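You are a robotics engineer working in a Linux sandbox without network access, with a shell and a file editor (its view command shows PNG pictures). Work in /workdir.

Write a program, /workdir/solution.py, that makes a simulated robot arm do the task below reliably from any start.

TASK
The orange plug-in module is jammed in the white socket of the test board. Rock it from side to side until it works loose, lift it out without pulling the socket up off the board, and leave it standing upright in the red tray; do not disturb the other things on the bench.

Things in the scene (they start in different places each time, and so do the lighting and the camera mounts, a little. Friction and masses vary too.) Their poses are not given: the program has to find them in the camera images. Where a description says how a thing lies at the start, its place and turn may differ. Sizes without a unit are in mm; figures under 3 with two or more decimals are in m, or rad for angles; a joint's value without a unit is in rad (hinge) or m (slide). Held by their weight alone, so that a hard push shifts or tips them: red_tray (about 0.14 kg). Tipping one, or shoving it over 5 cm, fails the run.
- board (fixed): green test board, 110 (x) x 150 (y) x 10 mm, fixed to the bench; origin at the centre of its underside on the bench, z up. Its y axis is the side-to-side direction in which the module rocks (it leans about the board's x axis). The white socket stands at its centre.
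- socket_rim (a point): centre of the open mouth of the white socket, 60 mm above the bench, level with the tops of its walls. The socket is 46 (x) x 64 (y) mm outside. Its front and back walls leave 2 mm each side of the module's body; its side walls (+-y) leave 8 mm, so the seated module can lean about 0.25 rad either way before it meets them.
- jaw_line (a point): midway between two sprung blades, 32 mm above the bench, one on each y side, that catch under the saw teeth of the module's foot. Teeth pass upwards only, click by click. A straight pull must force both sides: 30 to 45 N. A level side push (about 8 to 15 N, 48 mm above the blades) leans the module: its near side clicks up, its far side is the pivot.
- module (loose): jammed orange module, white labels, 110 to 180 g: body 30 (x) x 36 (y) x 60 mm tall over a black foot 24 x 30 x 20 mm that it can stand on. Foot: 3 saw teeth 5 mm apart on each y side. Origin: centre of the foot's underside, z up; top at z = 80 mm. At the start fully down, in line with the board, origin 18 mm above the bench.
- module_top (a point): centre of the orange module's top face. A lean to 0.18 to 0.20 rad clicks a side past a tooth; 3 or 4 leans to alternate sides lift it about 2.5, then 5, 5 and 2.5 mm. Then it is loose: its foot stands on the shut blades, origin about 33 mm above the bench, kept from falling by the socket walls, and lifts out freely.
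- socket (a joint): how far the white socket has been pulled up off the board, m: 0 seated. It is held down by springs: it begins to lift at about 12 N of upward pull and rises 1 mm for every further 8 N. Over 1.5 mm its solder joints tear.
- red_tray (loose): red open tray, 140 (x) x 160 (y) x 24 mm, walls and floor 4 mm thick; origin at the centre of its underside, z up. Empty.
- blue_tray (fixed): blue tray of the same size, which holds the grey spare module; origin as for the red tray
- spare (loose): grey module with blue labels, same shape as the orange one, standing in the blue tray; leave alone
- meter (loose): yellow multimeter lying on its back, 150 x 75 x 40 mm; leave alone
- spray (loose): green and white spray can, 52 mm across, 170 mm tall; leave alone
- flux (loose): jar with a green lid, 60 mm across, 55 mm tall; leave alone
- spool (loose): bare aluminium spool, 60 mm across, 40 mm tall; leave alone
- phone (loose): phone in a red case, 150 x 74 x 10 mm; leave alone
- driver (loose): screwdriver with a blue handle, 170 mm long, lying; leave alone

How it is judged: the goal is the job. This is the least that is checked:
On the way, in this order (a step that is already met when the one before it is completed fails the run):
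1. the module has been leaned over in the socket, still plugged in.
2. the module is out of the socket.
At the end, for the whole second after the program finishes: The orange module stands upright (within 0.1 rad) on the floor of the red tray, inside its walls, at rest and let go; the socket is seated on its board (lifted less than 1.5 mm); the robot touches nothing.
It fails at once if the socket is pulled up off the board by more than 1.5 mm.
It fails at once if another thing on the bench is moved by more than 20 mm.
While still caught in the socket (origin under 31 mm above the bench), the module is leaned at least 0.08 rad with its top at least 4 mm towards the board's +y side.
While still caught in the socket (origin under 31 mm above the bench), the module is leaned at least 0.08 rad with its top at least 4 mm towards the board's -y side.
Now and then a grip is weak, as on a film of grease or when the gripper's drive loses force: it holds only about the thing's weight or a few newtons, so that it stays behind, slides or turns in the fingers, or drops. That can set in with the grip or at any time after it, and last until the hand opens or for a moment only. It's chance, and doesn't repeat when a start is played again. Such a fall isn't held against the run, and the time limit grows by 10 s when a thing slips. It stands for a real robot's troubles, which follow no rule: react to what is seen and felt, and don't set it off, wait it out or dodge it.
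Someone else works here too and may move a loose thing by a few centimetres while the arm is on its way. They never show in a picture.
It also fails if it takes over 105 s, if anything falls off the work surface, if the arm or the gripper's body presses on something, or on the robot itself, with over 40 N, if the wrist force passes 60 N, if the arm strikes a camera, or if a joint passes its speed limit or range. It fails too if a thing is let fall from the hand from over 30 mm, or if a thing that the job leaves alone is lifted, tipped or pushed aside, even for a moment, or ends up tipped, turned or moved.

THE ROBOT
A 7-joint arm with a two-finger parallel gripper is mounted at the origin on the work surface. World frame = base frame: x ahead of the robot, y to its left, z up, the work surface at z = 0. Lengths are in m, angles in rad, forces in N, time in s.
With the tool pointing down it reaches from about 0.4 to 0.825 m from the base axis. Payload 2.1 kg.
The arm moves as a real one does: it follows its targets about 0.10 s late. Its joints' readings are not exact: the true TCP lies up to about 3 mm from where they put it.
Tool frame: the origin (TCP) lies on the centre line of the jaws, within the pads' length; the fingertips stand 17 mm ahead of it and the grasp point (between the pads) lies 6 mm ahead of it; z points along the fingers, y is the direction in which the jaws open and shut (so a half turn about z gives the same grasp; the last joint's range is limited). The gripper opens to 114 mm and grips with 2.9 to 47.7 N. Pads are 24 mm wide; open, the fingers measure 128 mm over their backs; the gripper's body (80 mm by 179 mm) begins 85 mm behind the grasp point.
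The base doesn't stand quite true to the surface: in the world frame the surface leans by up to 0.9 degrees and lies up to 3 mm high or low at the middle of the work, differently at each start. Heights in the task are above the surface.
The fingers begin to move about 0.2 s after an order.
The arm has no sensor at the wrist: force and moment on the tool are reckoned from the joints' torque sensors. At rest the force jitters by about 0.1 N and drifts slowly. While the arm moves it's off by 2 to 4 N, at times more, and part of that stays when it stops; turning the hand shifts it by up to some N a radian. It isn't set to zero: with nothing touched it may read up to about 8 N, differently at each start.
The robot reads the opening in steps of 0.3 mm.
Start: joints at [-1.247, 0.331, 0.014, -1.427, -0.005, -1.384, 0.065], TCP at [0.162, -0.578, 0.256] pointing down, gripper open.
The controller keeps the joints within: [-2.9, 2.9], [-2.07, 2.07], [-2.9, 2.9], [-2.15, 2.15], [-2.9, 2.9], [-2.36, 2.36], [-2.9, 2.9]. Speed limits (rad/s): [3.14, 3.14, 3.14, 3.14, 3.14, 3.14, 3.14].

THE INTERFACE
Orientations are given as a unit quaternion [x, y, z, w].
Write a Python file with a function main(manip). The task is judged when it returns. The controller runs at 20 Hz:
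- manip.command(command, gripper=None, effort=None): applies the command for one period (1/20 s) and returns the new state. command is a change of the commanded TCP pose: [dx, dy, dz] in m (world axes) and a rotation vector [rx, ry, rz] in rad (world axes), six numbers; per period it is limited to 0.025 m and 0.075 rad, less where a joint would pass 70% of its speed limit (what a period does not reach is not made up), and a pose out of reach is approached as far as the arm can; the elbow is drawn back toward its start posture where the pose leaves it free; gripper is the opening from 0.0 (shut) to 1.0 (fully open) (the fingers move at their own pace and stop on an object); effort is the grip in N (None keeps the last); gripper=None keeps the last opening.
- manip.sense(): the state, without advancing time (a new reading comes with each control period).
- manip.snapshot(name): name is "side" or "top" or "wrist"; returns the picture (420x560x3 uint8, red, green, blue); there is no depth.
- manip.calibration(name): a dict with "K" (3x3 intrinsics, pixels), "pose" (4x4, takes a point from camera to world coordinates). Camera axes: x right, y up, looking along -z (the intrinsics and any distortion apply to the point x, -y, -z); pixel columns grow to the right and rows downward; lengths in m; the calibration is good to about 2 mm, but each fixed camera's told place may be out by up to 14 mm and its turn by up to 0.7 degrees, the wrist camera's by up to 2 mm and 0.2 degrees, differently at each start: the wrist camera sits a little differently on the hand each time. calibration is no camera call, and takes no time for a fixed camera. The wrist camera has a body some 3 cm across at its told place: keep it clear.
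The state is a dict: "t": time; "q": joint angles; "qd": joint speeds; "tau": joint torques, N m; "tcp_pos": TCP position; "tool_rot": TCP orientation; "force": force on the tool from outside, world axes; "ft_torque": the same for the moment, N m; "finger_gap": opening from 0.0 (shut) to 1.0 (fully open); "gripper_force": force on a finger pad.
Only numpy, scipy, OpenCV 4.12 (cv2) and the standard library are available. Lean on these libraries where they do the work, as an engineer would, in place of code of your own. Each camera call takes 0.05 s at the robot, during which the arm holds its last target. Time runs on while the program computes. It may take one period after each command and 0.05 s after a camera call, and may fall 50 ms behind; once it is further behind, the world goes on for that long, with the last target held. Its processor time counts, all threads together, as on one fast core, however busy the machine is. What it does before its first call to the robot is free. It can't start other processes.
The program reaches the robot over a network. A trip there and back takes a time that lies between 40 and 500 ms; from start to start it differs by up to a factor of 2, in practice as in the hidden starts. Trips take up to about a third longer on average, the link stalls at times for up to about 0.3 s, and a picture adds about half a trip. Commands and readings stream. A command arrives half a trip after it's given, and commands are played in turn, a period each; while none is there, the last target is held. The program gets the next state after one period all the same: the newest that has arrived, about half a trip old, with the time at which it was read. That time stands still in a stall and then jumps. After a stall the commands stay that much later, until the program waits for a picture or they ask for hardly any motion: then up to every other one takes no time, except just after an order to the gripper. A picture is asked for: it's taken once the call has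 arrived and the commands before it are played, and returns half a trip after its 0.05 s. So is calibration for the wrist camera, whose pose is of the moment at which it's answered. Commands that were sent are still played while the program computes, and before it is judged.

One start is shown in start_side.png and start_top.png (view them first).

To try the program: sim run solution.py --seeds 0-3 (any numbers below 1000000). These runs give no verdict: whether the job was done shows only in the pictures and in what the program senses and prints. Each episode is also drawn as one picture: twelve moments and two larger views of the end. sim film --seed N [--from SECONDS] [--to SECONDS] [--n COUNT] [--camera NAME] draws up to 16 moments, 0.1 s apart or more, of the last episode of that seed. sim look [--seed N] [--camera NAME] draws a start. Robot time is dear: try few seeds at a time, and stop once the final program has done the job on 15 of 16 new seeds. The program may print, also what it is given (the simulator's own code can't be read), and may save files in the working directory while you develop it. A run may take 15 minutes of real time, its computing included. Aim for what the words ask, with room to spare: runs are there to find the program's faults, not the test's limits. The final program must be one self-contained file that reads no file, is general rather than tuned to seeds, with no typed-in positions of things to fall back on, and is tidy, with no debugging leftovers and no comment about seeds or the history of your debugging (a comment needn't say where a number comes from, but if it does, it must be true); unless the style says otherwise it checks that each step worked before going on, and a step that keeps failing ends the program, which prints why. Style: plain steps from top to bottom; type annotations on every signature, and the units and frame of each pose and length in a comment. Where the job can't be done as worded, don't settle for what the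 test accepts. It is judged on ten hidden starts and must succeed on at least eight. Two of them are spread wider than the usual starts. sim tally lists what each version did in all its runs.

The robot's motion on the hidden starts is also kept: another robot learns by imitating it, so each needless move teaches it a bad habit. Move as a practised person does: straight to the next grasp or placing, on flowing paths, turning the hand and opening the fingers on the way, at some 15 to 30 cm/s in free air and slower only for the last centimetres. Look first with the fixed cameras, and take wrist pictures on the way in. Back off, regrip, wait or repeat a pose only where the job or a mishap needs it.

View /workdir/start_side.png

View /workdir/start_top.png

```bash
cd /workdir; ls -la; sim --help; sim run --help; sim look --help; sim film --help; nproc; python3 -V
```

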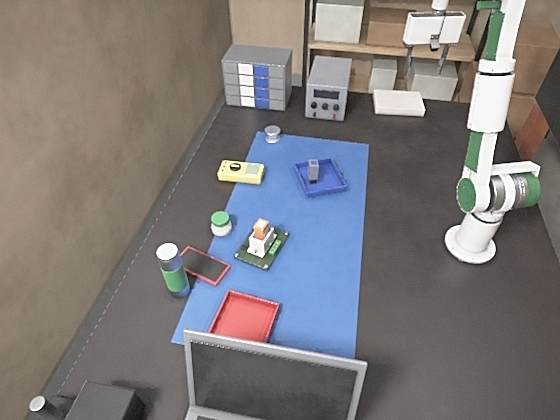

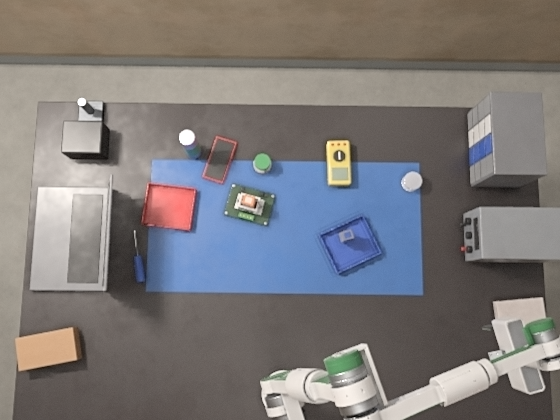

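```text
total 624
drwxr-xr-x  3 agent agent   4096 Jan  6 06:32 .
drwxr-xr-x 23 root  root    4096 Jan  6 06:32 ..
drwxr-xr-x  2 agent agent   4096 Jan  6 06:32 pics
-rw-r--r--  1 agent agent 331956 Jan  1  1970 start_side.png
-rw-r--r--  1 agent agent 288268 Jan  1  1970 start_top.png
usage: sim [-h] {run,look,film,tally} ...

positional arguments:
  {run,look,film,tally}

options:
  -h, --help            show this help message and exit
usage: sim run [-h] [--seeds SEEDS] [--film] program

positional arguments:
  program

options:
  -h, --help     show this help message and exit
  --seeds SEEDS
  --film
usage: sim look [-h] [--seed SEED] [--camera CAMERA]

options:
  -h, --help       show this help message and exit
  --seed SEED
  --camera CAMERA
usage: sim film [-h] [--seed SEED] [--from START] [--to STOP] [--n N]
                [--camera CAMERA]

options:
  -h, --help       show this help message and exit
  --seed SEED
  --from START
  --to STOP
  --n N
  --camera CAMERA
4
Python 3.13.15
```

```bash
cd /workdir; for s in 0 1 2 3 4 5; do sim look --seed $s --camera top; sim look --seed $s --camera side; done; sim look --seed 0 --camera wrist; ls pics; sim tally; python3 -c "import cv2,scipy,numpy;print(cv2.__version__,scipy.__version__)"; python3 -c "import matplotlib"
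```

```text
picture: /workdir/pics/look_1.png
picture: /workdir/pics/look_2.png
picture: /workdir/pics/look_3.png
picture: /workdir/pics/look_4.png
picture: /workdir/pics/look_5.png
picture: /workdir/pics/look_6.png
picture: /workdir/pics/look_7.png
picture: /workdir/pics/look_8.png
picture: /workdir/pics/look_9.png
picture: /workdir/pics/look_10.png
picture: /workdir/pics/look_11.png
picture: /workdir/pics/look_12.png
picture: /workdir/pics/look_13.png
look_1.png
look_10.png
look_11.png
look_12.png
look_13.png
look_2.png
look_3.png
look_4.png
look_5.png
look_6.png
look_7.png
look_8.png
look_9.png
no runs yet
4.12.0 1.16.1
Traceback (most recent call last):
  File "<string>", line 1, in <module>
    import matplotlib
ModuleNotFoundError: No module named 'matplotlib'
```

```bash
cd /workdir; python3 -c "
import cv2,numpy as np
I=[cv2.imread(f'pics/look_{i}.png') for i in range(1,14)]
print([i.shape for i in I])
cv2.imwrite('m_top.png',np.vstack([np.hstack(I[0:6:2]),np.hstack(I[6:12:2])]))
cv2.imwrite('m_side.png',np.vstack([np.hstack(I[1:6:2]),np.hstack(I[7:12:2])]))
"
```

View /workdir/m_top.png

View /workdir/m_side.png

View /workdir/pics/look_13.png

```text
[(420, 560, 3), (420, 560, 3), (420, 560, 3), (420, 560, 3), (420, 560, 3), (420, 560, 3), (420, 560, 3), (420, 560, 3), (420, 560, 3), (420, 560, 3), (420, 560, 3), (420, 560, 3), (420, 560, 3)]
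```

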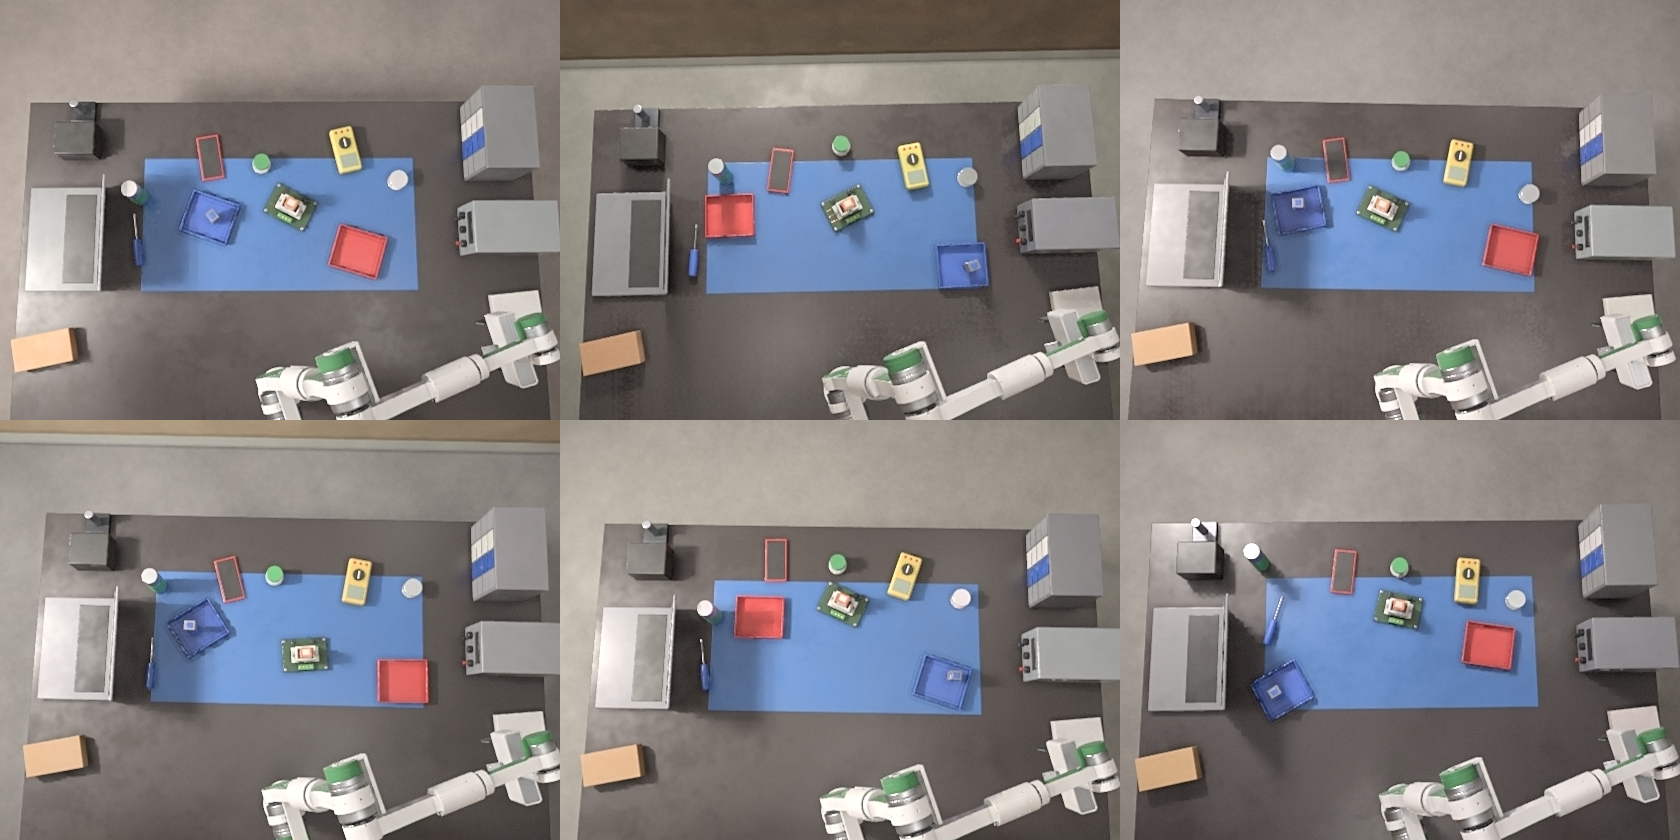

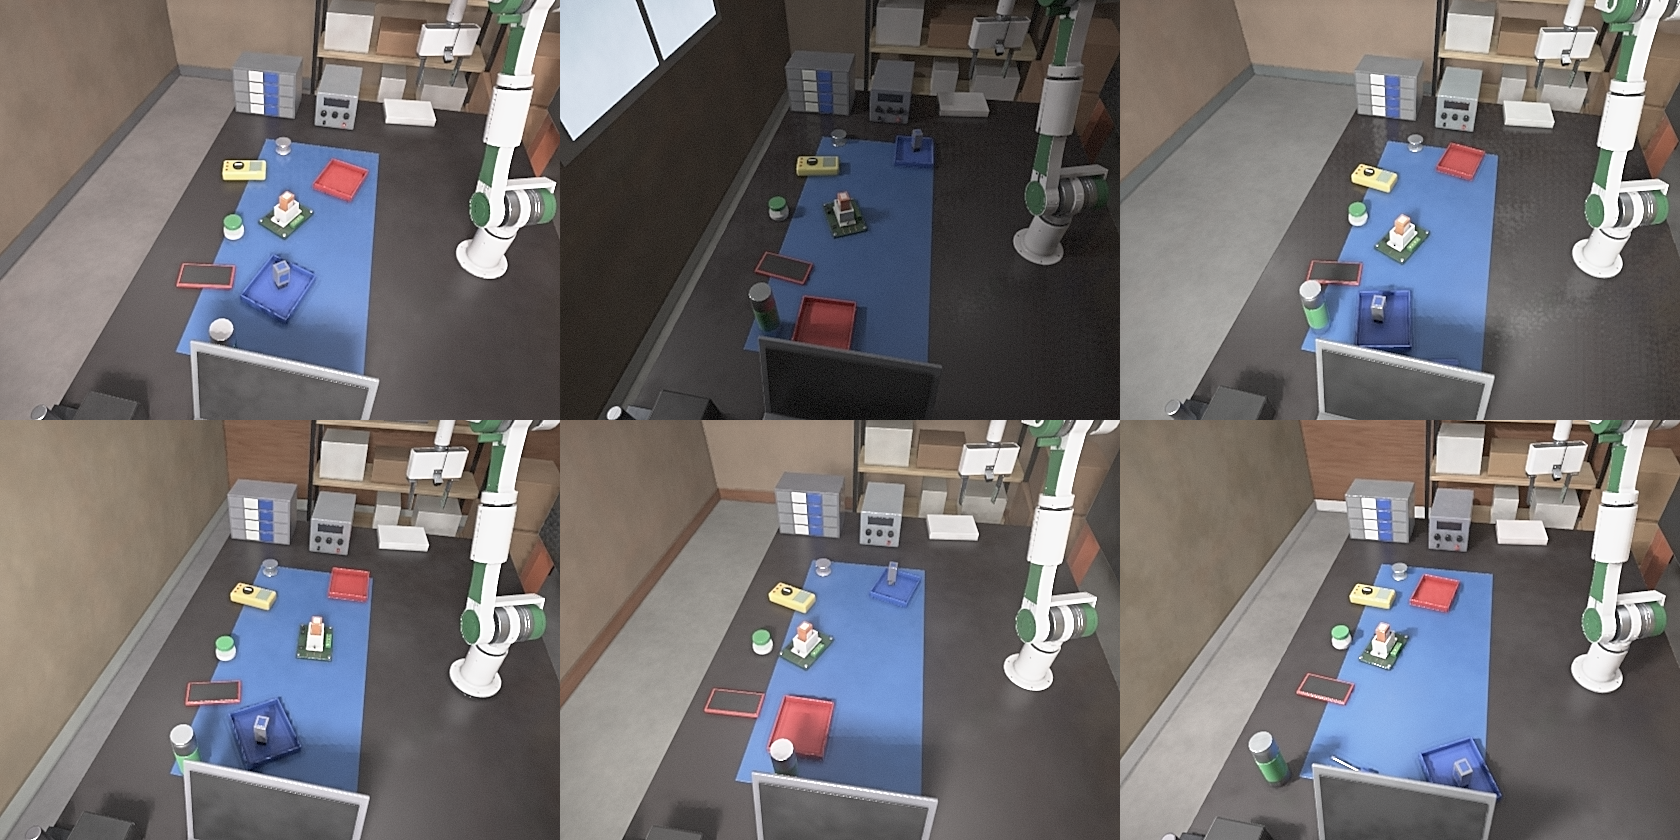

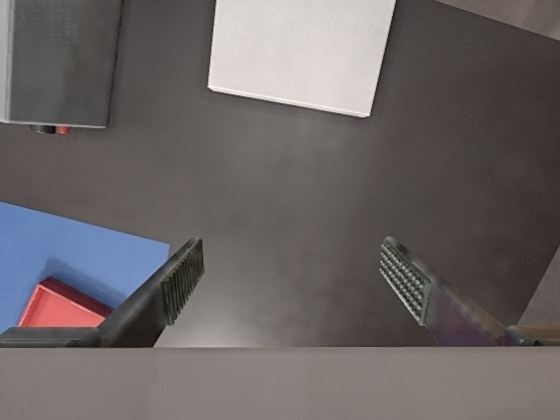

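```bash
cd /workdir; mkdir -p d; cat > p0.py <<'E'
import numpy as np, pickle, time
def main(m):
    np.set_printoptions(precision=4,suppress=True)
    s=m.sense(); print(s)
    for n in ('top','side','wrist'):
        print(n,m.calibration(n), m.sense()['t'])
    for i in range(5):
        print(m.command([0]*6)['t'])
    m.snapshot('top'); print(m.sense()['t'])
    print(m.command([0]*6)['t'])
E
sim run p0.py --seeds 0
python3 -c "
import cv2,numpy as np
I=[cv2.imread(f'pics/look_{i}.png') for i in range(1,13,2)]
C=[(290,205),(287,207),(262,207),(305,233),(283,184),(280,188)]
T=[cv2.resize(i[y-40:y+40,x-40:x+40],None,fx=6,fy=6,interpolation=cv2.INTER_CUBIC) for i,(x,y) in zip(I,C)]
cv2.imwrite('z.png',np.vstack([np.hstack(T[:3]),np.hstack(T[3:])]))
"
```

View /workdir/z.png

```text
seed 0: ran (2.14 s)
  peaks (forces smoothed over 0.04 s; joint_speed as a share of its limit): {'wrist_N': 0.19, 'joint_speed': 0.0}
  printed:
    {'t': 0.0, 'q': array([-1.2455,  0.3347,  0.0174, -1.4315, -0.    , -1.3836,  0.0661]), 'qd': array([ 0.0003,  0.0037,  0.002 , -0.0041,  0.0074,  0.0008, -0.0003]), 'tau': array([ -1.6245, -20.668 ,  -2.2197,  11.7148,  -1.1429,   0.0406,
             0.1505]), 'tcp_pos': array([ 0.1652, -0.5753,  0.2509]), 'tool_rot': array([ 0.7976, -0.6032, -0.0018, -0.0046]), 'force': array([ 1.9965,  1.734 , -2.7702]), 'ft_torque': array([ 0.2897, -0.2065,  0.0789]), 'gripper_force': 0.0, 'finger_gap': 1.0000176149374669}
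    top {'K': array([[558.3208,   0.    , 272.7575],
           [  0.    , 558.3208, 207.0361],
           [  0.    ,   0.    ,   1.    ]]), 'pose': array([[-0.013 ,  0.9887, -0.1494,  0.3124],
           [-0.9999, -0.0141, -0.0064,  0.0097],
           [-0.0085,  0.1493,  0.9888,  1.8383],
           [ 0.    ,  0.    ,  0.    ,  1.    ]])} 0.0
    side {'K': array([[393.2309,   0.    , 284.1902],
           [  0.    , 393.2309, 212.0232],
           [  0.    ,   0.    ,   1.    ]]), 'pose': array([[-0.9779,  0.1617, -0.1324,  0.4222],
           [-0.2082, -0.6982,  0.685 ,  0.807 ],
           [ 0.0183,  0.6974,  0.7164,  0.8957],
           [ 0.    ,  0.    ,  0.    ,  1.    ]])} 0.0
    wrist {'K': array([[295.756 ,   0.    , 283.1207],
           [  0.    , 295.756 , 211.6349],
           [  0.    ,   0.    ,   1.    ]]), 'pose': array([[-0.9622,  0.265 ,  0.0624,  0.1873],
           [-0.2722, -0.9319, -0.2397, -0.6439],
           [-0.0054, -0.2476,  0.9688,  0.4132],
           [ 0.    ,  0.    ,  0.    ,  1.    ]])} 0.0833
    0.125
    0.175
    0.2167
    0.2667
    0.3333
    0.6417
    0.6833
seed 0 drawn, picture: /workdir/pics/film_1_0.png
1 run
```

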